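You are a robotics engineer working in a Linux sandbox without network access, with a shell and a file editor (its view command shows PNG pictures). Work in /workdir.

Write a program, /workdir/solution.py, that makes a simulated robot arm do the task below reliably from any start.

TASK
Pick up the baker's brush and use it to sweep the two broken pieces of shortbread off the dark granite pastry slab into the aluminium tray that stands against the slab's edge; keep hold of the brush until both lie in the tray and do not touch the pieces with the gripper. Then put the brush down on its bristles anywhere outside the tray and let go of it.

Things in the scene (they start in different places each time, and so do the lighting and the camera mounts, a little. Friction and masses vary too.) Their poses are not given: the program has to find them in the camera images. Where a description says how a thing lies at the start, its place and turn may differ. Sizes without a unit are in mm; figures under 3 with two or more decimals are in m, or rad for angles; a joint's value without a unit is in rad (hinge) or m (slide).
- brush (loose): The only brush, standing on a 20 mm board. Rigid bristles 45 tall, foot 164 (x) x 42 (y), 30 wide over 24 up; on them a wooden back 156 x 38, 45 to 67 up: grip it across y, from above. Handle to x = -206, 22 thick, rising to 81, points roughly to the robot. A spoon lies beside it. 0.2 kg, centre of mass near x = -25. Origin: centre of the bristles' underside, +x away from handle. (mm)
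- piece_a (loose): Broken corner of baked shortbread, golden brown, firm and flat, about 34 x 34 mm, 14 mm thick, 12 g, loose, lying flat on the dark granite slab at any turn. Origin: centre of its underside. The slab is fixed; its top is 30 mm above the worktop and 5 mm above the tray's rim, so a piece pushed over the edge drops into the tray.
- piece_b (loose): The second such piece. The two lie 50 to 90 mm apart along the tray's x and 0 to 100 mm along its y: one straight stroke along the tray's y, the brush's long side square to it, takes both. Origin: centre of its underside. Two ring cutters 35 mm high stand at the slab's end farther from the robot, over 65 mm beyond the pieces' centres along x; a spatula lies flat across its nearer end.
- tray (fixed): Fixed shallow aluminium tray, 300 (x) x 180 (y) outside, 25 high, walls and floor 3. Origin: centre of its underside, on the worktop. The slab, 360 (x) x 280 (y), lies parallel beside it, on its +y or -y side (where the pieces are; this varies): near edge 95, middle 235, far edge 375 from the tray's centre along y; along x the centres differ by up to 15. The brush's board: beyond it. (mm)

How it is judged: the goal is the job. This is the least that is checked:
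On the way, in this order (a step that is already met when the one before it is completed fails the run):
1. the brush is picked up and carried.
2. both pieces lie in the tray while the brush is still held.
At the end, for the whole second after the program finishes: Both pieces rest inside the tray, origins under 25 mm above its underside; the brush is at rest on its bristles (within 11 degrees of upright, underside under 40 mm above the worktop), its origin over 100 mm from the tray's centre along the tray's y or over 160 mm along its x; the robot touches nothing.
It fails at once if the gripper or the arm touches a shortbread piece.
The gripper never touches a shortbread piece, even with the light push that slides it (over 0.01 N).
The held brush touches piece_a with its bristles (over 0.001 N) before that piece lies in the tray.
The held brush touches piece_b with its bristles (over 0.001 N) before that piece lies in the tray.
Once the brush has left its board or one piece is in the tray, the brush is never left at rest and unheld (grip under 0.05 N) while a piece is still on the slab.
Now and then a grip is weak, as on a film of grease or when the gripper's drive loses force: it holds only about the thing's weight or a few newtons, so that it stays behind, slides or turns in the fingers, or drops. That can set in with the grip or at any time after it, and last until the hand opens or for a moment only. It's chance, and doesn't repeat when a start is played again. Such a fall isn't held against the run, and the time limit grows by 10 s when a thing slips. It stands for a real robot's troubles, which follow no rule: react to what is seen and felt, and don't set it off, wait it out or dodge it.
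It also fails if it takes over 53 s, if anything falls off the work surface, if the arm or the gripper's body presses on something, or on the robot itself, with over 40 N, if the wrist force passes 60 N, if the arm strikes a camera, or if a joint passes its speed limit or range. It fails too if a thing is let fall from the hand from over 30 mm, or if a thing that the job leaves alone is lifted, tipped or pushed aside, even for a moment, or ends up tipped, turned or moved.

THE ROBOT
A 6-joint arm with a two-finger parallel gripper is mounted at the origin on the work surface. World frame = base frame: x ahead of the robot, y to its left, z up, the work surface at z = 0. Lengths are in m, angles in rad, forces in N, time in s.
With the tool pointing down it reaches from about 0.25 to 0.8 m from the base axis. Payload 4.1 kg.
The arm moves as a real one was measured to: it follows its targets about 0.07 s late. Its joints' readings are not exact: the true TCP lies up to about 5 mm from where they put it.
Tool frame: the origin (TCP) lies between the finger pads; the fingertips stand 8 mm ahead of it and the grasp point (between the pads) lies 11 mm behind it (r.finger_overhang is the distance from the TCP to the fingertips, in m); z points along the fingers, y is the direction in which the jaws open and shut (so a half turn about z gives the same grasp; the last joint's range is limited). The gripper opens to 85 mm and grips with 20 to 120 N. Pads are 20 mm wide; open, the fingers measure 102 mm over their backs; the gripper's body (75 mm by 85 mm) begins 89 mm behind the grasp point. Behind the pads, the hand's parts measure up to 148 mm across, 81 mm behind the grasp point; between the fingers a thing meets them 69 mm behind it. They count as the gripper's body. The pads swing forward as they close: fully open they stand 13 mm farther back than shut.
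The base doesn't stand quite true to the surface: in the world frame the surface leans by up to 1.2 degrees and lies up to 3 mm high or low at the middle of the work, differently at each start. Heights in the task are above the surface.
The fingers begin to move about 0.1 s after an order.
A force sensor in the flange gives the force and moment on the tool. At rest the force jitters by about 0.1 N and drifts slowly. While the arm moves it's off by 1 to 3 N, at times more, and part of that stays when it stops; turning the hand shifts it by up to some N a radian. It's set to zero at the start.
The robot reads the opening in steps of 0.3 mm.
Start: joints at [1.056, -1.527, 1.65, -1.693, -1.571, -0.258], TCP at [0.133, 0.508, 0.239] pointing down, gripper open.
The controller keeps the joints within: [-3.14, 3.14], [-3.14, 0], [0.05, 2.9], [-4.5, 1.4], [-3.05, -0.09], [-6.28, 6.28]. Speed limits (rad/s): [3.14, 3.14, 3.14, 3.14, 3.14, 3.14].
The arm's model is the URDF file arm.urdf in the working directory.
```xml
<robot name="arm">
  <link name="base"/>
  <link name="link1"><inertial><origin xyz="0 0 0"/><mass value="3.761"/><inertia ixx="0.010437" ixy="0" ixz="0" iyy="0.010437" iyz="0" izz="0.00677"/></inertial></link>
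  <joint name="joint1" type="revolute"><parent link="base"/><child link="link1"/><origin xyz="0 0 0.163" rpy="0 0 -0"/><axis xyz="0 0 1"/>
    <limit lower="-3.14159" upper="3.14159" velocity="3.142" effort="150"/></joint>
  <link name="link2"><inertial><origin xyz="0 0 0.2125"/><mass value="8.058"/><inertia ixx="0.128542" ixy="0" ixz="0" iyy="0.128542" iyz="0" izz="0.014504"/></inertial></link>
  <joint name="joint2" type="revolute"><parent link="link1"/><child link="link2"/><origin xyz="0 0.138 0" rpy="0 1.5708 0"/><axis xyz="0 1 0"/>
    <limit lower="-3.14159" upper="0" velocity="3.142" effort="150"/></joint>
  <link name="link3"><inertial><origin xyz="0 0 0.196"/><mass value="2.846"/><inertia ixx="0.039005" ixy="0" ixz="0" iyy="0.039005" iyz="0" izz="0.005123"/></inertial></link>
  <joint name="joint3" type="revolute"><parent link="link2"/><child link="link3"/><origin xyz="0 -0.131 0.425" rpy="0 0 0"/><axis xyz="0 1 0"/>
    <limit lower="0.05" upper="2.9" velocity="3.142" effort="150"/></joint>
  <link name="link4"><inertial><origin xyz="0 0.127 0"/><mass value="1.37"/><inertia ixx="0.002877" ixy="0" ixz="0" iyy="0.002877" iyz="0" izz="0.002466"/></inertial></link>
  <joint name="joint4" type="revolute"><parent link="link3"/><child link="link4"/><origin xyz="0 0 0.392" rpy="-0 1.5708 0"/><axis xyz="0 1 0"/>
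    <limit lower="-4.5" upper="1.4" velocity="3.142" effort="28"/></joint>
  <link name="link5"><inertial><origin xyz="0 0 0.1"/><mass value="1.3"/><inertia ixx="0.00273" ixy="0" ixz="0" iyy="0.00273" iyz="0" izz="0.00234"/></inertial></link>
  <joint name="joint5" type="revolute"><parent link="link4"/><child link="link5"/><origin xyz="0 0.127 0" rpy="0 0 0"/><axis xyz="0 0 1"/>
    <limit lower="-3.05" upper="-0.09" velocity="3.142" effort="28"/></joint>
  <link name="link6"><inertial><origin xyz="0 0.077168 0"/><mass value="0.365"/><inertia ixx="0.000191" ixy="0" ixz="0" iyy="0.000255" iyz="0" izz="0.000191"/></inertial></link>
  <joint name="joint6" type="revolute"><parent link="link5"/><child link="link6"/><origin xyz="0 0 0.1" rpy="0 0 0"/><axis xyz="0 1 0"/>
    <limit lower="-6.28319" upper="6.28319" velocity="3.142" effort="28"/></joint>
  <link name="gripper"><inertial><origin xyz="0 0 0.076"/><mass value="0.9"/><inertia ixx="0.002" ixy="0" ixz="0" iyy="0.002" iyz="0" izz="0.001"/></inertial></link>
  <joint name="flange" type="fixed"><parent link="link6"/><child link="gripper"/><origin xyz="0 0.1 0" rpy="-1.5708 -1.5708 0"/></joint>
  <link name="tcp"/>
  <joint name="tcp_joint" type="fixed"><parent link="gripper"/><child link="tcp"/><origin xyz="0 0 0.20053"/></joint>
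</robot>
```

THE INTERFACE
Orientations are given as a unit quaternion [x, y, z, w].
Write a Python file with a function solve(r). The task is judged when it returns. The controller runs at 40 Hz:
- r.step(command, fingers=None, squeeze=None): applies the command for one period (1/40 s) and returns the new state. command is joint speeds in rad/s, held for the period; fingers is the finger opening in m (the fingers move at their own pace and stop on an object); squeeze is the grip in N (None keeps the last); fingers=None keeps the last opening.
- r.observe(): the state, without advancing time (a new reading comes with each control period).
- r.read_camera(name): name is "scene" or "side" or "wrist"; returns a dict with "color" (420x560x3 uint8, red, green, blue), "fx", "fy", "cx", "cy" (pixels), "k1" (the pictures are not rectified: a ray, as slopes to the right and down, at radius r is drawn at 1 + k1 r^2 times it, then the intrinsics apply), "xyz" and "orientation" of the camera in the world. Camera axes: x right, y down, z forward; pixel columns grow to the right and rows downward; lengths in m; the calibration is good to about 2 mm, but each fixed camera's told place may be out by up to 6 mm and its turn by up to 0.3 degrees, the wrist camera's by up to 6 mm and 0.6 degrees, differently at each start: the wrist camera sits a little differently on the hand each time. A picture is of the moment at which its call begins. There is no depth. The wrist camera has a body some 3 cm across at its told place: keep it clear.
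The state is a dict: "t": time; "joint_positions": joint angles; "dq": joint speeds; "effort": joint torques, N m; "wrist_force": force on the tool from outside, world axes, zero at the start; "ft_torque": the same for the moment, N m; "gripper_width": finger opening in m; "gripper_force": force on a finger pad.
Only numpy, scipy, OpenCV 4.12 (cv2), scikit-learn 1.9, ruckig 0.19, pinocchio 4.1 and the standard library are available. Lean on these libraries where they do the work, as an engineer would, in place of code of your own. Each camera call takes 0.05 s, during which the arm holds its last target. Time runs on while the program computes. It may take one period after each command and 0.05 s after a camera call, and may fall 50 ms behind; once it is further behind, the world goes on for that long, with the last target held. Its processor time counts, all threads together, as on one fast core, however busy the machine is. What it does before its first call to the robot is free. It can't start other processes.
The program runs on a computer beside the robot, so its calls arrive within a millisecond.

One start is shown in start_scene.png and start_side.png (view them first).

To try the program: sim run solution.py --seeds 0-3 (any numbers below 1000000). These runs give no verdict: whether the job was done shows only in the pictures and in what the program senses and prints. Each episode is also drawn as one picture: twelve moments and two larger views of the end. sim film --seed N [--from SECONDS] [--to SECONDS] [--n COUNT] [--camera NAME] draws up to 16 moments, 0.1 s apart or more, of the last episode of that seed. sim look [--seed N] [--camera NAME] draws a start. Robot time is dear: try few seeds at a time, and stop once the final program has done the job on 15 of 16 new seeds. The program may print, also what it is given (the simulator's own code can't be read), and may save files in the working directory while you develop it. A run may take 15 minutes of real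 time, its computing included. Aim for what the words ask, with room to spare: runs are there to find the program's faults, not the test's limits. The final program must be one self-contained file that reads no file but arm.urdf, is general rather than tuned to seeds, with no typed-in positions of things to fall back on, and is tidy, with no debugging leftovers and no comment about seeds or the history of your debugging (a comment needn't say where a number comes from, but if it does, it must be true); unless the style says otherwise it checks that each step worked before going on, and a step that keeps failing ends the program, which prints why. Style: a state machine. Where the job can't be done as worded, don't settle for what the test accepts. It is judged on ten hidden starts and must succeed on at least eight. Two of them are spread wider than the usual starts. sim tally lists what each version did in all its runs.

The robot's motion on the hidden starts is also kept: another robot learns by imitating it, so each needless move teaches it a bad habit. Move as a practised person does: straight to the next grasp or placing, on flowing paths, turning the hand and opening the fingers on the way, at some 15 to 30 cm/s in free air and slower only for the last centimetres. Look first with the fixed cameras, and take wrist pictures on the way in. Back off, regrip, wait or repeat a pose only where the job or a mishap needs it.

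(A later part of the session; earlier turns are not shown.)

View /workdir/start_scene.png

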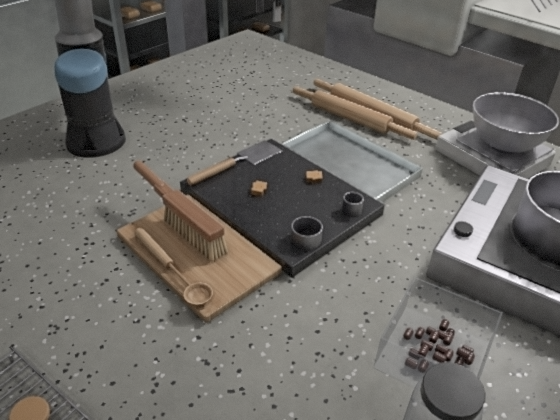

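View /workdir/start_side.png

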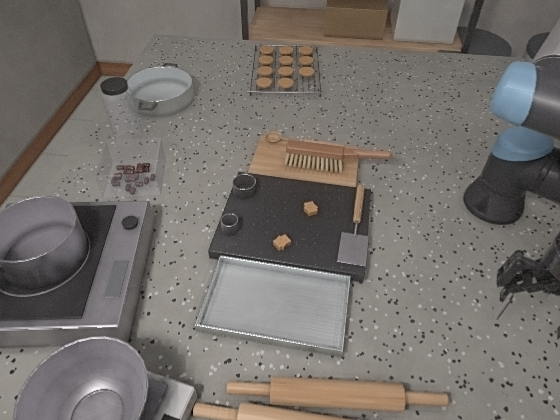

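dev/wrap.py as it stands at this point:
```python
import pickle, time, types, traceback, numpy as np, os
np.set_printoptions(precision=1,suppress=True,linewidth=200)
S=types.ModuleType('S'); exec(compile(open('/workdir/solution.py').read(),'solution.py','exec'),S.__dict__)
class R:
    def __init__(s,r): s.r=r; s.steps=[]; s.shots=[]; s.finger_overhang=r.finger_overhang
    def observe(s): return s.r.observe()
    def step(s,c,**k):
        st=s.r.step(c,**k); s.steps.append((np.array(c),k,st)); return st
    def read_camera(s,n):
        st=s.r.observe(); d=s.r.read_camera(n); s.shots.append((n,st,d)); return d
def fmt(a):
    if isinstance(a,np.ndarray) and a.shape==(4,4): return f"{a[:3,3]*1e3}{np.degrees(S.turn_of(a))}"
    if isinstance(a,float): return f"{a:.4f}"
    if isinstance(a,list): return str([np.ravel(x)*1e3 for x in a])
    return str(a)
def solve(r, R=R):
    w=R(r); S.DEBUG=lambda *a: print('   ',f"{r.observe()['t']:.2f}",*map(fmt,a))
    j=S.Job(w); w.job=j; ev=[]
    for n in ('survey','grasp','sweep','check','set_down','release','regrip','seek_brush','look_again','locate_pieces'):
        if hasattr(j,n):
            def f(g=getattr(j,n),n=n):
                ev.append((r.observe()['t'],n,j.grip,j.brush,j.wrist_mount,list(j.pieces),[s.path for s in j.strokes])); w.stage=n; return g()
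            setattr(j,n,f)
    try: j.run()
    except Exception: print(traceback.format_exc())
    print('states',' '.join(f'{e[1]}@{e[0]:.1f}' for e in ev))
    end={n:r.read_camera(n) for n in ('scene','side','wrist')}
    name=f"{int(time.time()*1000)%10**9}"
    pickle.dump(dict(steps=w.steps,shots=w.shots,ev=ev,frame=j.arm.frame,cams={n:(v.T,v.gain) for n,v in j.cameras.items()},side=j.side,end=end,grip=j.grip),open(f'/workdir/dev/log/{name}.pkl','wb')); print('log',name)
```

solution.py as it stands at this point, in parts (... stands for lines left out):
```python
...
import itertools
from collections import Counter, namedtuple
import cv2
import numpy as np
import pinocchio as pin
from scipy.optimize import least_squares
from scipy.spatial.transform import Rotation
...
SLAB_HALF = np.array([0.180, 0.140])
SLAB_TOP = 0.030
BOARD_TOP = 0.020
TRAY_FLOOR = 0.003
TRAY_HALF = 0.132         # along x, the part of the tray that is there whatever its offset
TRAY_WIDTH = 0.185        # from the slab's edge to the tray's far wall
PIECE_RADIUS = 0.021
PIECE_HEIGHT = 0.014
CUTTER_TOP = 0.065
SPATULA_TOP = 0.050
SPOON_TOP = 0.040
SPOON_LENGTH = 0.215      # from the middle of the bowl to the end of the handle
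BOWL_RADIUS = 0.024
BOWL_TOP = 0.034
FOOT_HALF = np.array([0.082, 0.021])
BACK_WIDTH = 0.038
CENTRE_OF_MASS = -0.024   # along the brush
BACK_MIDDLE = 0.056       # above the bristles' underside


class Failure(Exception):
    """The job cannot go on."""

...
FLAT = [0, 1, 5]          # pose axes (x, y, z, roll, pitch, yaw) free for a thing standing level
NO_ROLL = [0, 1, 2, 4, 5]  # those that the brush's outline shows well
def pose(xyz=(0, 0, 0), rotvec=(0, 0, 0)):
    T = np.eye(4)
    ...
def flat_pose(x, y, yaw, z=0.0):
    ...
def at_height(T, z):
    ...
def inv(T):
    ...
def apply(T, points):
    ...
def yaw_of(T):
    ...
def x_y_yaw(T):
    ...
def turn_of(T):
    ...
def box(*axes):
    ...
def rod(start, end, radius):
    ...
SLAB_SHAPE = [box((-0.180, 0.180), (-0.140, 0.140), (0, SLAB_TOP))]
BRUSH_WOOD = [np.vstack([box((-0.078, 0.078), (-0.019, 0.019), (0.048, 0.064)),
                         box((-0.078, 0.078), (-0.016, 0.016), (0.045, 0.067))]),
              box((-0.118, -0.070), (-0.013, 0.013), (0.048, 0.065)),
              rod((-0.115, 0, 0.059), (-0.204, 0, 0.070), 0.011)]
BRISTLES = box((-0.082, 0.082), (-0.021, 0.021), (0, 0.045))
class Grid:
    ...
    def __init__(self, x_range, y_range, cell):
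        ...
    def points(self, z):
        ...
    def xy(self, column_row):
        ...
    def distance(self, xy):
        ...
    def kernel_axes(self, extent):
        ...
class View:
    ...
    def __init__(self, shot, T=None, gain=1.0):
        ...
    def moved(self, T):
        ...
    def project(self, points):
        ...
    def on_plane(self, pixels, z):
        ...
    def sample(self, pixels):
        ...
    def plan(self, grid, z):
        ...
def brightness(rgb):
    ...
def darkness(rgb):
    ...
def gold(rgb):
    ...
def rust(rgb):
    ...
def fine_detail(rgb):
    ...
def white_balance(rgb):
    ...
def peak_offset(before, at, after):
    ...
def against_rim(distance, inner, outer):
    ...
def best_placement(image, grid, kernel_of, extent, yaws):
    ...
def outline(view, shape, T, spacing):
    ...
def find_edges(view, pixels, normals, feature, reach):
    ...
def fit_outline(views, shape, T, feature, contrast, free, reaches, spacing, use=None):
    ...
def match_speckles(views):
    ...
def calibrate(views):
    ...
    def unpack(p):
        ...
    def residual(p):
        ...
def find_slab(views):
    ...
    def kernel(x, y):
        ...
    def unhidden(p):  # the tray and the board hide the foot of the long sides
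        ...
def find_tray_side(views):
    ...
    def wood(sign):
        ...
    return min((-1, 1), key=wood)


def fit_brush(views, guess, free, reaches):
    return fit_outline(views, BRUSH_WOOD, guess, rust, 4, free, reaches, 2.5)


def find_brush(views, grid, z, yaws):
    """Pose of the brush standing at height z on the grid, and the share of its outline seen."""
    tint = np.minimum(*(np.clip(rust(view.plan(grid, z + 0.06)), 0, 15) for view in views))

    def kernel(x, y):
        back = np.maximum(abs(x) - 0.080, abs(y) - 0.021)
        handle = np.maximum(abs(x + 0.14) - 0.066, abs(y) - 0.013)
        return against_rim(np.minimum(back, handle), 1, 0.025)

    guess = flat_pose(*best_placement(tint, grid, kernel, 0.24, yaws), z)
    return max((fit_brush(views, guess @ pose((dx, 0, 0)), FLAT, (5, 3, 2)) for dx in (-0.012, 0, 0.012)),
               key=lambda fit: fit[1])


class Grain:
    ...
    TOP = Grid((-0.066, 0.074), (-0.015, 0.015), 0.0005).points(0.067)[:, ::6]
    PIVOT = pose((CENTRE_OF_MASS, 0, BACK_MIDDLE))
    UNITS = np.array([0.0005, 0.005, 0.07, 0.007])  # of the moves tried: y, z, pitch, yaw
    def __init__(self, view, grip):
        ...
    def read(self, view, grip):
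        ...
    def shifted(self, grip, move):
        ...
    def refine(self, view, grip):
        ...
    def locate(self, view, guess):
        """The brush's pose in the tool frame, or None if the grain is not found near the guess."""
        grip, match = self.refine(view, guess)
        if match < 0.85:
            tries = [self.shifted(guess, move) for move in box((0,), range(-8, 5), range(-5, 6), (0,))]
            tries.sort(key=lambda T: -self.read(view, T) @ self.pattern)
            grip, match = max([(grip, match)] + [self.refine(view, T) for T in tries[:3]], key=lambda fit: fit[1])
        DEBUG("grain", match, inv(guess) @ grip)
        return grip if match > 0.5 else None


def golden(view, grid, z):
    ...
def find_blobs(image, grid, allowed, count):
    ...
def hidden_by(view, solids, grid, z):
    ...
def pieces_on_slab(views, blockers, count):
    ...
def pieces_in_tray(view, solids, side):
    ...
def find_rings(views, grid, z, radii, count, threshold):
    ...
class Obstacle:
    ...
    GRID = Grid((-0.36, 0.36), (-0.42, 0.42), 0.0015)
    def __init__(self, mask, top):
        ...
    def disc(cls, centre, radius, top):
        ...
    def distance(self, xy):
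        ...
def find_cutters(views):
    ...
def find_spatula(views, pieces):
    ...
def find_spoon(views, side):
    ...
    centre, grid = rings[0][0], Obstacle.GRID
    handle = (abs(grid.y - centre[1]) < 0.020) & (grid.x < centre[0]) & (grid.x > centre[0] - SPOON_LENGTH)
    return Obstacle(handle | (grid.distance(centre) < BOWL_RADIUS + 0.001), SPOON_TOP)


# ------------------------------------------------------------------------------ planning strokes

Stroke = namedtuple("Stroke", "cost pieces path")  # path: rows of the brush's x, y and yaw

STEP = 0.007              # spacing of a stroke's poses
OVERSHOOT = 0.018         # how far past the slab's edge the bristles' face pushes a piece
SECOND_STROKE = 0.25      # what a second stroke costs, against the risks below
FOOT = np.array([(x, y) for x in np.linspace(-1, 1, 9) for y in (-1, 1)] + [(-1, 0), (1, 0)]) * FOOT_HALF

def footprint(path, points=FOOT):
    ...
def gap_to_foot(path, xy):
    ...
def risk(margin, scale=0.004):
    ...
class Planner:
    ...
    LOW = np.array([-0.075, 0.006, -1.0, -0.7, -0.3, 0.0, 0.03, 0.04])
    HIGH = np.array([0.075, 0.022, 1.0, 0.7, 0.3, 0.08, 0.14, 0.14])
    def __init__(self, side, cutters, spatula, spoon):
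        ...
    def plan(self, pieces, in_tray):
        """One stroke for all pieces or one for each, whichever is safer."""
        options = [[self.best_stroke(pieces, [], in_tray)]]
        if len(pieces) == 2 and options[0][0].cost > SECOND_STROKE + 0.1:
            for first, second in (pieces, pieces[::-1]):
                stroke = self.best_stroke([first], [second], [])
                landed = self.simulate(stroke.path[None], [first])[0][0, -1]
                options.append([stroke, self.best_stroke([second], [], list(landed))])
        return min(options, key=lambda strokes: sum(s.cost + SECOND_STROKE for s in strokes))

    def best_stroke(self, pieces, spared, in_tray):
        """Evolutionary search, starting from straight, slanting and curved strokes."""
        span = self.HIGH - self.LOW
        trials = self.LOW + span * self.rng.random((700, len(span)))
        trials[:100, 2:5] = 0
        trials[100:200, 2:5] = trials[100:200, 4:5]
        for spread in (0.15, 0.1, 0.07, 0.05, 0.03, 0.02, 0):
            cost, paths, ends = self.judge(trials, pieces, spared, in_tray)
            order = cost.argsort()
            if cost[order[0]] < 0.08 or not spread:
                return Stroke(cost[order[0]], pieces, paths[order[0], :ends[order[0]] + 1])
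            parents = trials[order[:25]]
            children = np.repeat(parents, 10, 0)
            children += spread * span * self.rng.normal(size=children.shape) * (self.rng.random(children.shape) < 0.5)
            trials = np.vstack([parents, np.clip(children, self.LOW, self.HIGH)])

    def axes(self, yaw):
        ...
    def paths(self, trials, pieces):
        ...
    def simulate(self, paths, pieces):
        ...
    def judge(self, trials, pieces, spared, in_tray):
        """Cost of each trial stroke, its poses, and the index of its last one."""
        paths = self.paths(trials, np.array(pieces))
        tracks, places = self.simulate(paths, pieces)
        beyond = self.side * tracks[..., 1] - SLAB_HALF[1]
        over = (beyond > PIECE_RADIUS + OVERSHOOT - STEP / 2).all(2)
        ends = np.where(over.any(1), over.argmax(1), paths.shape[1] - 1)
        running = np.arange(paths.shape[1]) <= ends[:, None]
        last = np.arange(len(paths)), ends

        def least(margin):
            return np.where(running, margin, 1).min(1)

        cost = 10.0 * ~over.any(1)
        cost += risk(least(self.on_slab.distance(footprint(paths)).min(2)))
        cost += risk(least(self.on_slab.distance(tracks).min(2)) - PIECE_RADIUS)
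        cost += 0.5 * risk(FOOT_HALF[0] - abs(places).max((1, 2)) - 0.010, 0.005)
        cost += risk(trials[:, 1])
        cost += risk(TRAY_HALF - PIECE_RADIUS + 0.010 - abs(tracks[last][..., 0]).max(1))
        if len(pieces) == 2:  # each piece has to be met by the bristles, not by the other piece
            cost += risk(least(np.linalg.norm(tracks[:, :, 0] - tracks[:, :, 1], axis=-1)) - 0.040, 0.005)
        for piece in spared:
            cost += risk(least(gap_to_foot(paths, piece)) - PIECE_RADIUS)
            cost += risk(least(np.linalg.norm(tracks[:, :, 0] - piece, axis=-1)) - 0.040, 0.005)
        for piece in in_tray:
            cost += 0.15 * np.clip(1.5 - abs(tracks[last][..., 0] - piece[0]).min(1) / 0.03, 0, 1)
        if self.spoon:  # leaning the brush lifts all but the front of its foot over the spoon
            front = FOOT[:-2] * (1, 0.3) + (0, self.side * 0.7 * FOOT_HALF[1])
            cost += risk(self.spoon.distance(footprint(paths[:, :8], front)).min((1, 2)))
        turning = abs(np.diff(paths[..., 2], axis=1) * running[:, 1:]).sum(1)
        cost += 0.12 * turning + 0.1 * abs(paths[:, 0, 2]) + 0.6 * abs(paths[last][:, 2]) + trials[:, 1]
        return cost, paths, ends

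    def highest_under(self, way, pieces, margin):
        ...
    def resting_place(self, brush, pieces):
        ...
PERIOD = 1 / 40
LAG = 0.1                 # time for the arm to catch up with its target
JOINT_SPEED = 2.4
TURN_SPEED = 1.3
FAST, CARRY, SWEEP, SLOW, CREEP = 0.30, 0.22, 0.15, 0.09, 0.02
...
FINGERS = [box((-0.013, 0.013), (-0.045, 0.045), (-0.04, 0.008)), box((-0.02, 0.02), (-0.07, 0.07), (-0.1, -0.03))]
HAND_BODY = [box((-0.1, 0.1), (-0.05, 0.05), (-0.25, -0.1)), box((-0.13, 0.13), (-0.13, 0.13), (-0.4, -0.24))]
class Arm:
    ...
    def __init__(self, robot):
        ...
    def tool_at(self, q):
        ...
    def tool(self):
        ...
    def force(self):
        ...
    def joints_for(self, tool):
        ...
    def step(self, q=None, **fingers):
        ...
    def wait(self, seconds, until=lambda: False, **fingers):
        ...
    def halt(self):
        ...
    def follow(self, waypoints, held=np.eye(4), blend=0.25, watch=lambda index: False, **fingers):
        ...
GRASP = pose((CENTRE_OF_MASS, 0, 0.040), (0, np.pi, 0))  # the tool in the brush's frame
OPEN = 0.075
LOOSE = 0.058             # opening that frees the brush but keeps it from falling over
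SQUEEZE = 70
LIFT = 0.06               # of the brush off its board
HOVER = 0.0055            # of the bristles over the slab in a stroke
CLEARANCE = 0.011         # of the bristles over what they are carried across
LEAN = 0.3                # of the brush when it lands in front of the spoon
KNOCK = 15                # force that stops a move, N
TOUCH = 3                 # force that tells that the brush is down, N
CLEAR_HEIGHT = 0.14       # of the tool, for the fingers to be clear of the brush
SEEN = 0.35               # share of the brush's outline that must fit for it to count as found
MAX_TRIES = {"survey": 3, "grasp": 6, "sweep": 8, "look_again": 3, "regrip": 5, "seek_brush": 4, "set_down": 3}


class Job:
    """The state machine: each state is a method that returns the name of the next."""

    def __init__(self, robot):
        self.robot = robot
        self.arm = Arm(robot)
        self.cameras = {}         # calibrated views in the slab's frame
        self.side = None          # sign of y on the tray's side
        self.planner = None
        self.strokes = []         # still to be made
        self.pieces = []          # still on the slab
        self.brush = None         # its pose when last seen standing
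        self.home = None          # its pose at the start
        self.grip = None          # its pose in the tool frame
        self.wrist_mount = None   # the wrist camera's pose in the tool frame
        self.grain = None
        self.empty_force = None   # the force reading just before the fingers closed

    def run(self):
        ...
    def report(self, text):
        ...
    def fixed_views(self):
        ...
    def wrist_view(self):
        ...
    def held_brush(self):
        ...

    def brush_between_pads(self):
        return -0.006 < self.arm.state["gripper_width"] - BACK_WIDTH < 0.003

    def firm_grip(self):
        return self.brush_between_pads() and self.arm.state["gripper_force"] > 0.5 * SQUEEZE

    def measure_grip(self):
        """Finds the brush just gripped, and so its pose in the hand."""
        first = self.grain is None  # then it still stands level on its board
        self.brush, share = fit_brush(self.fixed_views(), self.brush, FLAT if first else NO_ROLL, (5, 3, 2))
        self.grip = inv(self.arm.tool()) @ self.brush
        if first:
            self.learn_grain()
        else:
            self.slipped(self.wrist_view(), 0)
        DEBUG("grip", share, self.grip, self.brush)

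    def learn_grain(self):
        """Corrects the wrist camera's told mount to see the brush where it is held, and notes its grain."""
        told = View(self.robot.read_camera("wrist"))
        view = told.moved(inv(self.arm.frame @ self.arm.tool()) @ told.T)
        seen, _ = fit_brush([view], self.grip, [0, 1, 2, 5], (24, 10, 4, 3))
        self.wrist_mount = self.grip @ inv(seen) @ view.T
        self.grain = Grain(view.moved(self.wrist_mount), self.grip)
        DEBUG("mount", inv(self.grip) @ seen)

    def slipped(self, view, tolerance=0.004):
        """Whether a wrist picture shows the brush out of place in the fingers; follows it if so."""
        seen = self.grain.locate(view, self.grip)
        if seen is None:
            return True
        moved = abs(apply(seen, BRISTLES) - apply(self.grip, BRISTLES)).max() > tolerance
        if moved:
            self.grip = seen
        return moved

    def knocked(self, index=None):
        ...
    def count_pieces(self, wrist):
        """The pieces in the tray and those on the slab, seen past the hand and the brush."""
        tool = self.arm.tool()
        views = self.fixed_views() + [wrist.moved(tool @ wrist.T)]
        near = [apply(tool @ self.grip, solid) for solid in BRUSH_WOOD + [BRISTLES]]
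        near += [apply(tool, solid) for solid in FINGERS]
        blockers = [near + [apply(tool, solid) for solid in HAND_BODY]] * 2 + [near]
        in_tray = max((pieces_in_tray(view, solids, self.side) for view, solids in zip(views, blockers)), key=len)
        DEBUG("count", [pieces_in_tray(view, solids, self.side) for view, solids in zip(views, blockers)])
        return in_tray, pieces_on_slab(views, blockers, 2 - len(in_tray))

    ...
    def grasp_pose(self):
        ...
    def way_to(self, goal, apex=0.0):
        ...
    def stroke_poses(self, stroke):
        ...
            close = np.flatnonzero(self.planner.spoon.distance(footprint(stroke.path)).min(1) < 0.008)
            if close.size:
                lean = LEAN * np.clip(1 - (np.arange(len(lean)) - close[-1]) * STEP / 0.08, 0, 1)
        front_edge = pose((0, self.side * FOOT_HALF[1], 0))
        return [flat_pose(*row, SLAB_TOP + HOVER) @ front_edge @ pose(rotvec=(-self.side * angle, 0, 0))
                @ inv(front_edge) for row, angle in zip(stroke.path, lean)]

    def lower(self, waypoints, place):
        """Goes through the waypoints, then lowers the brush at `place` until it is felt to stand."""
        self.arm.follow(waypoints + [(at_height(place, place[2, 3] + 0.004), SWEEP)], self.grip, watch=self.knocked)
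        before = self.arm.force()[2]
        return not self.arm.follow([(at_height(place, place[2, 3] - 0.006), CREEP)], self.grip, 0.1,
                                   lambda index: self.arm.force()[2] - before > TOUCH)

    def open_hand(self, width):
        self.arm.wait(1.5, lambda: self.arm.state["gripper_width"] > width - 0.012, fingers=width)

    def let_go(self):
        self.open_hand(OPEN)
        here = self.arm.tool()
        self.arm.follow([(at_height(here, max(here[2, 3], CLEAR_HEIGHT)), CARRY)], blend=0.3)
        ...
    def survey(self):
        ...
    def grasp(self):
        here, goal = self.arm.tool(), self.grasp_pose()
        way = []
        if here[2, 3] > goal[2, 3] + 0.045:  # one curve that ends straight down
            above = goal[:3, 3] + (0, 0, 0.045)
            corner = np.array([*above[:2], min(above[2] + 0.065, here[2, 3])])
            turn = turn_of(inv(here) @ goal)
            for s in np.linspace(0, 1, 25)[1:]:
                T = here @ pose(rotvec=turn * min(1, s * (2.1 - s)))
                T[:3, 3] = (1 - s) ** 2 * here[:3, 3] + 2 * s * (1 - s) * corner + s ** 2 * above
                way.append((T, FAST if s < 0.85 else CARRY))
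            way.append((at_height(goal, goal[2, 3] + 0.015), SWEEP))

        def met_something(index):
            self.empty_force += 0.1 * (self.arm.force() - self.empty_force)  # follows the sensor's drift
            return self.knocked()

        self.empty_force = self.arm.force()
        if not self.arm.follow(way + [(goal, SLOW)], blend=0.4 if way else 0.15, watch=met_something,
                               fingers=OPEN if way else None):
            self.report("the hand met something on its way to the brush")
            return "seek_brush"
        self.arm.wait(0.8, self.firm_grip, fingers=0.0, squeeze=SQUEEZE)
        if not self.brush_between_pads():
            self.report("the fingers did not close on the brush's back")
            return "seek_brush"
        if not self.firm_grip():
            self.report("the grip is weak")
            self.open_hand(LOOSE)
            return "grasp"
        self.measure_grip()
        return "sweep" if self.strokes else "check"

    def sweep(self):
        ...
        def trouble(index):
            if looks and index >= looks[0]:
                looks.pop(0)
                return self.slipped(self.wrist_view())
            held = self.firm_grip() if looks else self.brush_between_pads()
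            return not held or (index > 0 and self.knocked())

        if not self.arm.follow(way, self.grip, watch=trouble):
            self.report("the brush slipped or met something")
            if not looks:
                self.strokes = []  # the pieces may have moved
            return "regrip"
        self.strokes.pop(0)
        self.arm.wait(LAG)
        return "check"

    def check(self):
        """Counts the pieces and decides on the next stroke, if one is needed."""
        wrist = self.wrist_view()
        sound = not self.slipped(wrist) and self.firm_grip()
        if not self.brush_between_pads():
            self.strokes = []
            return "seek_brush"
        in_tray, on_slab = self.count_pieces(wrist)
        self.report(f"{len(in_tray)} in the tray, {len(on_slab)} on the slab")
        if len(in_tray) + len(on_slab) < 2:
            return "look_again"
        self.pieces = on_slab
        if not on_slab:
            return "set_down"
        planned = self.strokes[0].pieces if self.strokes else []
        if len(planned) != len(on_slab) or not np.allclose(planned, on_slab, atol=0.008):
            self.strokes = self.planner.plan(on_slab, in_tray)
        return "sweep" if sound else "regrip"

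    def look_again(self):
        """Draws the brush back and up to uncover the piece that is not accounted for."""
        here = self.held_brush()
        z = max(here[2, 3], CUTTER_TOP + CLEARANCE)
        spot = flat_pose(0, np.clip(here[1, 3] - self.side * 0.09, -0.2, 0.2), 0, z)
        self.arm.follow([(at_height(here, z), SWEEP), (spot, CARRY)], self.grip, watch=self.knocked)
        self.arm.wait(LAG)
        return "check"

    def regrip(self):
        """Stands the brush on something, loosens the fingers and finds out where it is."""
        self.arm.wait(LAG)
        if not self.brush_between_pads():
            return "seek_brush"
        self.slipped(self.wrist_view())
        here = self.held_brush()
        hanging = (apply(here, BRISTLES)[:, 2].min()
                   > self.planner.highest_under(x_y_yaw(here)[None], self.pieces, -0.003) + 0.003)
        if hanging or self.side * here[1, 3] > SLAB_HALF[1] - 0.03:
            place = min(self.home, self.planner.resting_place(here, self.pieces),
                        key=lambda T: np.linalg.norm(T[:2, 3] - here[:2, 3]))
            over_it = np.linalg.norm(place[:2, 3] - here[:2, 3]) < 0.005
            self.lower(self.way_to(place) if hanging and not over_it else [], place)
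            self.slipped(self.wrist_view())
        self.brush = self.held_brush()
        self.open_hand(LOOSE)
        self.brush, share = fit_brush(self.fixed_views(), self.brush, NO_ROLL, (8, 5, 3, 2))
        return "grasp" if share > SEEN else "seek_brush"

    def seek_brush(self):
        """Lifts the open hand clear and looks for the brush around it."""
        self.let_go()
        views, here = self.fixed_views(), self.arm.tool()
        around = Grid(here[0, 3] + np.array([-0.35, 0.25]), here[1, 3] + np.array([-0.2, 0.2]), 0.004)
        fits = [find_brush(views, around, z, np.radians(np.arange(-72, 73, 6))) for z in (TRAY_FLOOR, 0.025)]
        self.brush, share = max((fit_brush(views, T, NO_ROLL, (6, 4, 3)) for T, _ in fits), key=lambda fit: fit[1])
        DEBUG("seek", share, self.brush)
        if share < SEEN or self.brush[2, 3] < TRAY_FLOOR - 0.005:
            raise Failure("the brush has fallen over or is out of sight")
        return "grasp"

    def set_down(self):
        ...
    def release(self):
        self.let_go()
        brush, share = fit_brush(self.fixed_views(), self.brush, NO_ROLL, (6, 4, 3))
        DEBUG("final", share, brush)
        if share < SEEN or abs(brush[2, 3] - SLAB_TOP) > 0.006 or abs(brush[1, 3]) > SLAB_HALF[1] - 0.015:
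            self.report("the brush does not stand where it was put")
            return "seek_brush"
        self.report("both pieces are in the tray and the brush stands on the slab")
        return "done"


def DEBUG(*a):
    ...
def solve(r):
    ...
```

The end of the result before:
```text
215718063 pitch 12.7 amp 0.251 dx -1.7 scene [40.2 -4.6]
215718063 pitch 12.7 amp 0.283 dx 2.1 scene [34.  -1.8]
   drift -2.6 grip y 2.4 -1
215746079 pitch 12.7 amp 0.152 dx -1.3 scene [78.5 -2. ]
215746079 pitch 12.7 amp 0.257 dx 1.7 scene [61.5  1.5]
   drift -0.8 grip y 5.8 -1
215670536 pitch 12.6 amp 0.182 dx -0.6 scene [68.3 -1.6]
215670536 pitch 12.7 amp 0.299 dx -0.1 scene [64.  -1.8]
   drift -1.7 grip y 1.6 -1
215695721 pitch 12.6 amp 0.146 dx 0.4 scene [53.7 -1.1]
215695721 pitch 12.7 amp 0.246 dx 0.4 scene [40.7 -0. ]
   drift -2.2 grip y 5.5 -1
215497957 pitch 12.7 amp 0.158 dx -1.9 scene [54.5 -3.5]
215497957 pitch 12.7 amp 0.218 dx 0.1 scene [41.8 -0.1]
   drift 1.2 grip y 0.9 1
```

```bash
cd /workdir/dev; python - <<'E'
def cut(a,b,new):
    global s
    i=s.index(a); j=s.index(b,i); s=s[:i]+new+s[j:]
s=open('part_a.py').read()
s=s.replace('''def find_brush(views''','''def align_tufts(views, brush):
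    """Sharpens the brush's place along its length by the row of bristle tufts on its side."""
    view = min(views, key=lambda v: abs(apply(inv(brush), v.T[:3, 3])[0]))  # the most side-on
    face = np.sign(apply(inv(brush), view.T[:3, 3])[1]) * 0.018
    x, z = np.meshgrid(np.arange(-0.085, 0.0855, 0.001), np.arange(0.006, 0.022, 0.002))
    row = brightness(view.sample(view.project(apply(brush, np.dstack([x, np.full_like(x, face), z]))))).mean(0)
    wave = np.average((row - row.mean()) * np.exp(2j * np.pi * x[0] / TUFT_PITCH), weights=np.hanning(row.size))
    return brush @ pose((np.angle(wave) / (2 * np.pi) * TUFT_PITCH, 0, 0)) if abs(wave) > 0.06 else brush


def find_brush(views''')
s=s.replace("BACK_WIDTH = 0.038\n","TUFT_PITCH = 0.0127       # one tuft stands at the middle\nBACK_WIDTH = 0.038\n")
s=s.replace("axis=-1)) - 0.040, 0.005)","axis=-1)) - 2 * PIECE_RADIUS, 0.005)")
open('part_a.py','w').write(s)

s=open('part_b.py').read()
cut('    def measure_grip','    def learn_grain','''    def measure_grip(self, free, reaches):
        """Finds the held brush near self.brush with the fixed cameras, and so its pose in the hand."""
        views = self.fixed_views()
        brush, share = fit_brush(views, self.brush, free, reaches)
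        if share > SEEN:
            self.brush = align_tufts(views, brush)
        self.grip = inv(self.arm.tool()) @ self.brush
        DEBUG("grip", share, self.grip, self.brush)

''')
s=s.replace('''        self.measure_grip()
''','''        on_board = self.grain is None  # at the first grasp it is known to stand level there
        self.measure_grip(FLAT if on_board else NO_ROLL, (5, 3, 2))
        self.learn_grain()
        self.fresh_grip, self.slips = self.grip, 0
''')
s=s.replace("self.grip, [0, 1, 2, 5], (24","self.grip, FLAT, (24")
s=s.replace("def slipped(self, view, tolerance=0.004):","def slipped(self, view):")
s=s.replace("abs(apply(seen, BRISTLES) - apply(self.grip, BRISTLES)).max() > tolerance","displacement(seen, self.grip) > SLIP")
s=s.replace('''class Job:''','''def displacement(a, b):
    """How far the bristles' corners move between two poses of the brush."""
    return np.linalg.norm(apply(a, BRISTLES) - apply(b, BRISTLES), axis=1).max()


class Job:''')
s=s.replace("SEEN = 0.35 ","SLIP = 0.005              # shift in the fingers that counts as a slip\nSMALL_SLIP = 0.015        # up to which the brush is still usable without a new grasp\nSEEN = 0.35 ")
s=s.replace('''        self.wrist_mount = None''','''        self.fresh_grip = None    # the same when it was last grasped
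        self.slips = 0            # since then
        self.looks = 0            # at the outcome of the last stroke
        self.wrist_mount = None''')
s=s.replace('''        return in_tray, pieces_on_slab(views, blockers, 2 - len(in_tray))
''','''        on_slab = [p for p in pieces_on_slab(views, blockers, 3) if self.planner.spatula.distance(p[None]) > 0.01]
        return in_tray, on_slab[:2]
''')
cut('    def lower','    def open_hand','''    def lower(self, waypoints, place):
        """Goes through the waypoints, then lowers the brush at `place` until it is felt to stand."""
        above = at_height(place, place[2, 3] + 0.004)
        if self.arm.follow(waypoints + [(above, SWEEP)], self.grip, watch=self.knocked):
            before = self.arm.force()[2]
            self.arm.follow([(at_height(place, place[2, 3] - 0.006), CREEP)], self.grip, 0.1,
                            lambda index: self.arm.force()[2] - before > TOUCH)

''')
s=s.replace('''            return "regrip"
        self.strokes.pop(0)''','''            return "recover"
        self.strokes.pop(0)
        self.looks = 0''')
cut('    def check','    def look_again','''    def check(self):
        """Counts the pieces and decides on the next stroke, if one is needed."""
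        wrist = self.wrist_view()
        sound = not self.slipped(wrist) and self.firm_grip()
        if not self.brush_between_pads() or (not sound and self.held_brush()[2, 3] < SLAB_TOP - 0.008):
            self.strokes = []
            return "recover"
        in_tray, on_slab = self.count_pieces(wrist)
        self.looks += 1
        self.report(f"{len(in_tray)} in the tray, {len(on_slab)} on the slab")
        if len(in_tray) + len(on_slab) != 2 and self.looks < 3:
            return "look_again"
        self.pieces, self.in_tray = on_slab, in_tray
        if not on_slab:
            return "set_down"
        planned = self.strokes[0].pieces if self.strokes else []
        if len(planned) != len(on_slab) or not np.allclose(planned, on_slab, atol=0.008):
            self.strokes = self.planner.plan(on_slab, in_tray)
        return "sweep" if sound else "recover"

''')
s=s.replace("        self.brush = None ","        self.in_tray = []         # seen there at the last count\n        self.brush = None ")
cut('    def regrip','    def seek_brush','''    def recover(self):
        """After a slip or a knock: goes on if the brush is still well held, else takes it anew."""
        self.arm.wait(LAG)
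        if not self.brush_between_pads():
            return "seek_brush"
        self.slipped(self.wrist_view())
        self.brush = self.held_brush()
        self.measure_grip(NO_ROLL, (8, 5, 3, 2))
        self.slips += 1
        if self.slips > 1 or not self.firm_grip() or displacement(self.grip, self.fresh_grip) > SMALL_SLIP:
            return "regrip"
        return "sweep" if self.strokes else "check"

    def regrip(self):
        """Stands the brush on something, loosens the fingers and finds out where it is."""
        here = self.held_brush()
        lowest = apply(here, BRISTLES)[:, 2].min()
        hanging = lowest > self.planner.highest_under(x_y_yaw(here)[None], self.pieces, -0.003) + 0.003
        on_brink = self.side * here[1, 3] > SLAB_HALF[1] - 0.03 and lowest > SLAB_TOP - 0.005
        if hanging or on_brink:
            place = min(self.home, self.planner.resting_place(here, self.pieces),
                        key=lambda T: np.linalg.norm(T[:2, 3] - here[:2, 3]))
            over_it = np.linalg.norm(place[:2, 3] - here[:2, 3]) < 0.005
            self.lower([] if on_brink or over_it else self.way_to(place), place)
            self.slipped(self.wrist_view())
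        self.brush = self.held_brush()
        self.open_hand(LOOSE)
        self.brush, share = fit_brush(self.fixed_views(), self.brush, NO_ROLL, (8, 5, 3, 2))
        DEBUG("regrip", hanging, on_brink, share, self.brush)
        return "grasp" if share > SEEN else "seek_brush"

''')
s=s.replace('''        self.report("both pieces are in the tray and the brush stands on the slab")
''','''        if len(self.in_tray) < 2:
            raise Failure("the slab is clear and the brush is down, but not both pieces are seen in the tray")
        self.report("both pieces are in the tray and the brush stands on the slab")
''')
s=s.replace('''MAX_TRIES = {"survey": 3, "grasp": 6, "sweep": 8, "look_again": 3, "regrip": 5, "seek_brush": 4, "set_down": 3}''','''MAX_TRIES = {"survey": 3, "grasp": 7, "sweep": 9, "recover": 7, "seek_brush": 4, "set_down": 3}''')
open('part_b.py','w').write(s)
E
cat part_a.py part_b.py > ../solution.py
sed -i "s/'regrip','seek_brush'/'recover','regrip','seek_brush'/" wrap.py
cat > mkfault.py <<'E'
import sys
delay,dur,width,fake=map(float,sys.argv[1:5])
src=open('/workdir/dev/wrap.py').read().replace('def solve(r, R=R)','def solve0(r, R=R)')
src+=f'''
class F(R):
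    """Test only: loosens the fingers to imitate a weak grip."""
    t0=None; over=False; stage=None; on=False
    def step(s,c,**k):
        t=s.r.observe()['t']
        if s.t0 is None and s.stage=='sweep': s.t0=t+{delay}
        if s.t0 is not None and not s.over and t>=s.t0:
            if k.get('fingers'): s.over=True; s.on=False
            elif t>s.t0+{dur}: s.over=True; s.on=False; k=dict(fingers=0.0)
            else:
                if not s.on: print('FAULT at',t)
                k=dict(fingers={width}); s.on=True
        st=dict(R.step(s,c,**k))
        if s.on and {fake}:
            T=s.job.arm.tool()
            if T[2,3]<0.096: st['gripper_force']=70.; st['gripper_width']=min(st['gripper_width'],0.037)
            elif t>s.t0+0.25: st['gripper_force']=0.; st['gripper_width']=0.02
            else: st['gripper_force']=70.; st['gripper_width']=0.036
        return st
def solve(r): solve0(r,F)
'''
open('/workdir/dev/fault.py','w').write(src)
E
cd ..; python dev/mkfault.py -0.1 99 0.0395 1; sim run dev/fault.py --seeds 5;  python dev/mkfault.py 0.55 99 0.0395 0; sim run dev/fault.py --seeds 13; python dev/mkfault.py 2.0 99 0.0395 1; sim run dev/fault.py --seeds 32
```

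```text
seed 5: ran (13.67 s, 0.25 s of it while the program computed)
  peaks (forces smoothed over 0.04 s; joint_speed as a share of its limit): {'wrist_N': 12.05, 'joint_speed': 0.3}
  printed:
        4.28 grip 0.7421 [26.   0.6 40.6][-179.9    0.3   -0.1] [ -54.4 -226.2   20. ][0.  0.  4.1]
        4.33 mount [ 9.8 -2.  -0. ][-0.   0.   0.5]
    FAULT at 4.325
        4.65 grain 0.9658 [  1.1   0.3 -12.8][-0.  -1.   0.4]
      4.7 s: the brush slipped or met something
        4.83 grain 0.9663 [-0.6 -0.2 -0.6][0.  0.6 0. ]
        4.92 grip 0.7539 [25.5  0.3 52.6][-179.9    0.9   -0.5] [ -55.3 -225.7   20.6][0.1 0.3 4.4]
        5.25 grain 0.9586 [  0.6  -0.5 -13.6][ 0.  -0.6  0.1]
      5.3 s: the brush slipped or met something
        5.42 grain 0.9606 [-0.1 -0.1 -0.7][-0.   0.1 -0. ]
        5.53 grip 0.8220 [25.7  0.5 65.8][-179.9    0.8   -0.6] [ -55.3 -225.7   20.7][0.1 0.4 4.4]
        5.80 regrip False False 0.7539 [ -57.3 -226.1   20.4][0.1 0.4 4.4]
        6.62 grip 0.7789 [25.6  0.6 40.5][-179.8   -0.2   -0.9] [ -54.9 -227.    20.6][0.1 0.5 4.2]
        6.67 mount [10.3 -2.   0. ][0.  0.  0.7]
        7.00 grain 0.9805 [ 0.  -0.   0.1][-0. -0. -0.]
        7.65 grain 0.9595 [ 1.2 -0.  -0.2][-0.  -1.3 -0. ]
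        10.07 grain 0.9252 [ 2.1 -0.3 -1.1][-0.  -2.2 -0.2]
        10.18 count [array([], dtype=float64), array([-77.8, 209.8,  19.3, 200. ]), array([ 15.8, 202.8])]
     10.0 s: 2 in the tray, 0 on the slab
        11.05 touch [-9.8 90.  31. ][-0. -0. -0.]
        11.10 grain 0.9394 [ 0.9 -0.4 -1.2][-0.  -0.9 -0.3]
        12.22 final 0.8150 [-13.3  86.6  30.3][ 0.   0.5 -0.5]
     12.1 s: both pieces are in the tray and the brush stands on the slab
    states survey@0.0 grasp@0.3 sweep@4.3 recover@4.7 sweep@4.9 recover@5.3 regrip@5.5 grasp@5.8 sweep@6.7 check@10.0 set_down@10.2 release@11.1
    log 215960043
seed 5 drawn, picture: /workdir/pics/film_57_5.png
1 run
seed 13: ran (13.2 s, 0.33 s of it while the program computed)
  peaks (forces smoothed over 0.04 s; joint_speed as a share of its limit): {'wrist_N': 10.99, 'joint_speed': 0.19}
  printed:
        3.27 grip 0.7306 [25.   2.2 40.6][180.    0.1   0.1] [-30.8 257.5  20. ][ 0.   0.  21.1]
        3.33 mount [ 2.9 -1.6  0. ][-0.  -0.   0.7]
        3.73 grain 0.9588 [ 0.7  0.  -0.4][-0.  -0.8  0. ]
    FAULT at 3.875
      4.0 s: the brush slipped or met something
        4.17 grain 0.8626 [-1.1  1.  -7.7][-0.   0.8  0.1]
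        4.28 grip 0.7920 [24.4  2.3 46.5][-180.    -1.7   -1.6] [-24.  229.3  68.9][ 3.5  1.  15.8]
        5.28 grain 0.8903 [-3.8  0.6  1.4][-0.   3.9  0.9]
        5.55 regrip True False 0.7717 [-35.8 256.9  20.7][-0.2  0.8 20.8]
        6.17 grip 0.7991 [25.6  2.  41. ][179.9   0.5   1.6] [-32.5 256.1  20.7][-0.2  0.9 20.5]
        6.22 mount [ 5.3 -1.7  0. ][-0.  -0.   1.3]
        6.62 grain 0.9655 [-0.2  0.  -0.3][-0.   0.2  0. ]
        7.47 grain 0.8612 [-0.2  0.3  0.4][ 0.   0.2 -0.2]
        9.62 grain 0.8503 [ 0.3 -0.1 -0.1][-0.  -0.3 -0.4]
        9.72 count [array([  62. , -180.7,  -46. , -211.7]), array([], dtype=float64), array([  71.2, -189.8])]
      9.6 s: 2 in the tray, 0 on the slab
        10.57 touch [  0.2 -90.   31.4][-0. -0.  0.]
        10.62 grain 0.8523 [ 0.  -0.1 -0.6][-0.  -0.  -0.4]
        11.75 final 0.8724 [ -5.2 -89.1  31.1][-0.   0.5  0. ]
     11.7 s: both pieces are in the tray and the brush stands on the slab
    states survey@0.0 grasp@0.4 sweep@3.3 recover@4.0 regrip@4.3 grasp@5.5 sweep@6.2 check@9.6 set_down@9.7 release@10.6
    log 215992755
seed 13 drawn, picture: /workdir/pics/film_58_13.png
1 run
seed 32: ran (18.42 s, 0.77 s of it while the program computed)
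  peaks (forces smoothed over 0.04 s; joint_speed as a share of its limit): {'wrist_N': 13.23, 'joint_speed': 0.27}
  printed:
        4.67 grip 0.8274 [25.2 -1.5 40.7][-179.9   -0.1   -0.1] [  34.9 -233.7   20. ][0.  0.  7.6]
        4.72 mount [ 6.1 -1.3  0. ][0.  0.  0.6]
        5.14 grain 0.9813 [ 0.3  0.  -0.1][ 0.  -0.3 -0. ]
        6.24 grain 0.9680 [ 0.3  0.  -0.1][-0.  -0.3 -0. ]
    FAULT at 6.7167
        7.92 grain 0.1892 [-15.8  -0.2 -42.8][-0.1 14.4 -0.4]
        8.02 count [array([], dtype=float64), array([-34.8, 188.8]), array([-34.2, 194.1])]
      7.9 s: 1 in the tray, 1 on the slab
        8.17 grain 0.2012 [-19.7   0.  -44.8][-0.1 19.1 -0.8]
        8.27 grip 0.7761 [28.   5.5 45.5][-179.8   -8.4   -0.9] [ -7.9 127.8  30.7][-0.   0.5 -5.3]
        9.47 grain 0.1716 [-6.6  0.4  0.1][ 0.   6.7 -0.5]
        9.74 regrip False True 0.7990 [-3.9 95.6 30.3][0.  0.7 7.1]
        10.37 grip 0.8421 [23.   1.7 41. ][-179.9   -0.2   -1.2] [-3.5 93.9 30.2][0.  0.6 7. ]
        10.42 mount [3.2 2.  0. ][0.  0.  0.8]
        10.77 grain 0.9413 [ 0.5  0.  -0.1][-0.  -0.5 -0. ]
        12.12 grain 0.9184 [-0.6 -0.   0.6][ 0.   0.6 -0. ]
        14.82 grain 0.9341 [-0.6 -0.2  0.3][-0.   0.6 -0.4]
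        14.92 count [array([], dtype=float64), array([-36.4, 192.2, -10.5, 169.8]), array([], dtype=float64)]
     14.8 s: 2 in the tray, 0 on the slab
        15.79 touch [20.1 90.  30.8][-0. -0. -0.]
        15.84 grain 0.9381 [-0.8 -0.2 -0.1][ 0.   0.8 -0.4]
        16.97 final 0.8792 [18.3 89.3 30.1][-0.   0.8 -0.1]
     16.9 s: both pieces are in the tray and the brush stands on the slab
    states survey@0.0 grasp@0.9 sweep@4.7 check@7.9 recover@8.0 regrip@8.3 grasp@9.7 sweep@10.4 check@14.8 set_down@14.9 release@15.8
    log 216030849
seed 32 drawn, picture: /workdir/pics/film_59_32.png
1 run
```

```bash
cd /workdir/dev; python - <<'E'
def cut(a,b,new):
    global s
    i=s.index(a); j=s.index(b,i); s=s[:i]+new+s[j:]
s=open('part_a.py').read()
s=s.replace("if match < 0.85:","if match < 0.72:")
s=s.replace("cost += 0.15 * np.clip(1.5 - abs(tracks[last][..., 0] - piece[0]).min(1) / 0.03, 0, 1)","cost += 0.3 * np.clip(1.7 - abs(tracks[last][..., 0] - piece[0]).min(1) / 0.03, 0, 1)")
s=s.replace("        for piece in in_tray:\n","        for piece in in_tray:  # better not to drop one piece on the other\n")
s=s.replace('''"""One stroke for all pieces or one for each, whichever is safer."""''','''"""The next stroke: one for all the pieces, or the first of two if that is safer."""''')
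s=s.replace("for s in strokes))\n","for s in strokes))[0]\n")
s=s.replace('namedtuple("Stroke", "cost pieces path")','namedtuple("Stroke", "cost path")').replace("Stroke(cost[order[0]], pieces, paths","Stroke(cost[order[0]], paths")
open('part_a.py','w').write(s)
s=open('part_b.py').read()
cut("        planned = self.strokes","        return \"sweep\" if sound","        self.stroke = self.planner.plan(on_slab, in_tray)\n")
s=s.replace("self.strokes = []         # still to be made","self.stroke = None        # the next one, if it is planned")
s=s.replace("self.strokes.pop(0)\n        self.looks = 0","self.stroke, self.looks = None, 0").replace("self.strokes[0]","self.stroke").replace("self.strokes = []","self.stroke = None").replace("self.strokes","self.stroke")
s=s.replace('''        if self.slips > 1 or not self.firm_grip() or displacement(self.grip, self.fresh_grip) > SMALL_SLIP:
''','''        left_behind = self.brush[2, 3] < BOARD_TOP + 0.004
        if (self.slips > 1 or left_behind or not self.firm_grip()
                or displacement(self.grip, self.fresh_grip) > SMALL_SLIP):
''')
s=s.replace('''            self.stroke = None
            return "recover"
        in_tray''','''            return "recover"
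        in_tray''')
open('part_b.py','w').write(s)
E
cat part_a.py part_b.py > ../solution.py; sed -i 's/\[s.path for s in j.strokes\]/j.stroke and tuple(j.stroke)/' wrap.py
cd ..; python dev/mkfault.py 0.6 99 0.041 1; sim run dev/fault.py --seeds 9;  sim run dev/fault.py --seeds 24; sim run dev/fault.py --seeds 40
```

```text
seed 9: ran (10.42 s, 0.67 s of it while the program computed)
  peaks (forces smoothed over 0.04 s; joint_speed as a share of its limit): {'wrist_N': 53.12, 'joint_speed': 0.26}
  printed:
        4.86 grip 0.6103 [25.5 -3.  40.6][-180.    -1.2   -0.1] [  -5.6 -202.7   20. ][ 0.  0. -8.]
        4.91 mount [ 4.2 -6.   0. ][-0.   0.   0.7]
        5.23 grain 0.9840 [-0.1 -0.   0.1][ 0.   0.1 -0. ]
    FAULT at 5.5083
      5.8 s: the brush slipped or met something
        6.95 seek 0.3853 [  22.8 -251.4    2.1][-0.  -1.2 -4.5]
      7.9 s: the hand met something on its way to the brush
        8.97 seek 0.3004 [  45.4 -255.2    1.1][  0.2   2.2 -10.2]
    Traceback (most recent call last):
      File "/workdir/dev/fault.py", line 24, in solve0
        try: j.run()
             ~~~~~^^
      File "solution.py", line 864, in run
        state = getattr(self, state)()
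      File "/workdir/dev/fault.py", line 22, in f
        ev.append((r.observe()['t'],n,j.grip,j.brush,j.wrist_mount,list(j.pieces),j.stroke and tuple(j.stroke))); w.stage=n; return g()
                                                                                                                                    ~^^
      File "solution.py", line 1133, in seek_brush
        raise Failure("the brush has fallen over or is out of sight")
    S.Failure: the brush has fallen over or is out of sight
    
    states survey@0.0 grasp@0.5 sweep@4.9 recover@5.8 seek_brush@5.9 grasp@7.0 seek_brush@7.9
    log 216086407
seed 9 drawn, picture: /workdir/pics/film_60_9.png
1 run
seed 24: ran (12.72 s, 0.27 s of it while the program computed)
  peaks (forces smoothed over 0.04 s; joint_speed as a share of its limit): {'wrist_N': 16.99, 'joint_speed': 0.56}
  printed:
        2.97 grip 0.7931 [-25.1  -5.5  40.7][  -0.3 -179.9   -0.1] [-32.3 262.1  20. ][  0.   0. -17.]
        3.02 mount [-1.9  1.9  0. ][-0.   0.   0.6]
      3.1 s: the brush slipped or met something
        3.29 grain 0.6346 [ 3.9 -0.2  1.6][ 0.  -4.1 -0.5]
        3.39 grip 0.8218 [-24.7  -5.7  40. ][   1.6 -179.4   -0. ] [-33.  261.9  20.6][  0.1   0.6 -18.2]
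        3.67 regrip False False 0.8366 [-34.9 261.9  20.4][  0.1   0.7 -18.2]
    FAULT at 3.6667
        4.02 grip 0.8177 [-25.2  -5.2  40.2][  -0.7 -179.3    0. ] [-34.7 256.3  20.5][  0.1   0.7 -17.8]
        4.07 mount [-1.5  1.7  0. ][0.  0.  1.1]
        4.47 grain 0.5982 [ -0.7   0.3 -26.5][-0.  1.  0.]
      4.5 s: the brush slipped or met something
        4.64 grain 0.6044 [2.8 0.4 1.9][-0.  -2.9  0.2]
        4.74 grip 0.8522 [-25.1  -5.   64.8][  -0.8 -179.4   -0. ] [-34.7 256.1  20.1][  0.1   0.7 -17.7]
        4.99 regrip False False 0.8227 [-36.2 256.5  20. ][  0.1   1.  -17.9]
        5.82 grip 0.8079 [-24.7  -5.1  40.3][  -0.4 -179.4   -0.2] [-35.7 251.5  20.7][  0.1   0.6 -17.6]
        5.87 mount [-2.8  1.6 -0. ][-0. -0.  1.]
        6.27 grain 0.7244 [-0.3  0.   0.1][-0.   0.3 -0. ]
        7.49 grain 0.6757 [ 1.1  0.  -0.5][ 0.  -1.1  0.1]
        9.09 grain 0.6797 [ 0.3 -0.1  0.8][ 0.  -0.3 -0.6]
        9.19 count [array([   1.2, -202.6,   58.1, -197.5]), array([], dtype=float64), array([  -7. , -208.4])]
      9.0 s: 2 in the tray, 0 on the slab
        10.09 touch [  5.4 -90.2  30.2][-0.  -0.1  0. ]
        10.14 grain 0.6767 [ 0.2 -0.1  0.6][ 0.  -0.2 -0.7]
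        11.27 final 0.8832 [  0.3 -85.9  29.9][-0.   0.4 -0.7]
     11.2 s: both pieces are in the tray and the brush stands on the slab
    states survey@0.0 grasp@0.4 sweep@3.0 recover@3.1 regrip@3.4 grasp@3.7 sweep@4.1 recover@4.5 regrip@4.7 grasp@5.0 sweep@5.9 check@9.0 set_down@9.2 release@10.1
    log 216118818
seed 24 drawn, picture: /workdir/pics/film_61_24.png
1 run
seed 40: stopped at 7.59 s: the force at the wrist passed 60 N (7.59 s, 0.46 s of it while the program computed)
  peaks (forces smoothed over 0.04 s; joint_speed as a share of its limit): {'wrist_N': 62.49, 'joint_speed': 0.28}
  printed:
        4.69 grip 0.6497 [25.1 -3.2 40.6][-179.9   -1.    -0.1] [  12.8 -224.6   20. ][0.  0.  9.5]
        4.74 mount [ 7.2 -0.3  0. ][0.  0.  1.1]
        5.07 grain 0.9863 [-0.1 -0.   0.1][-0.   0.1  0. ]
    FAULT at 5.3417
      5.6 s: the brush slipped or met something
        6.76 seek 0.4603 [  31.5 -229.2   -1.8][ 1.1 -7.8 12.4]
seed 40 drawn, picture: /workdir/pics/film_62_40.png
1 run
```

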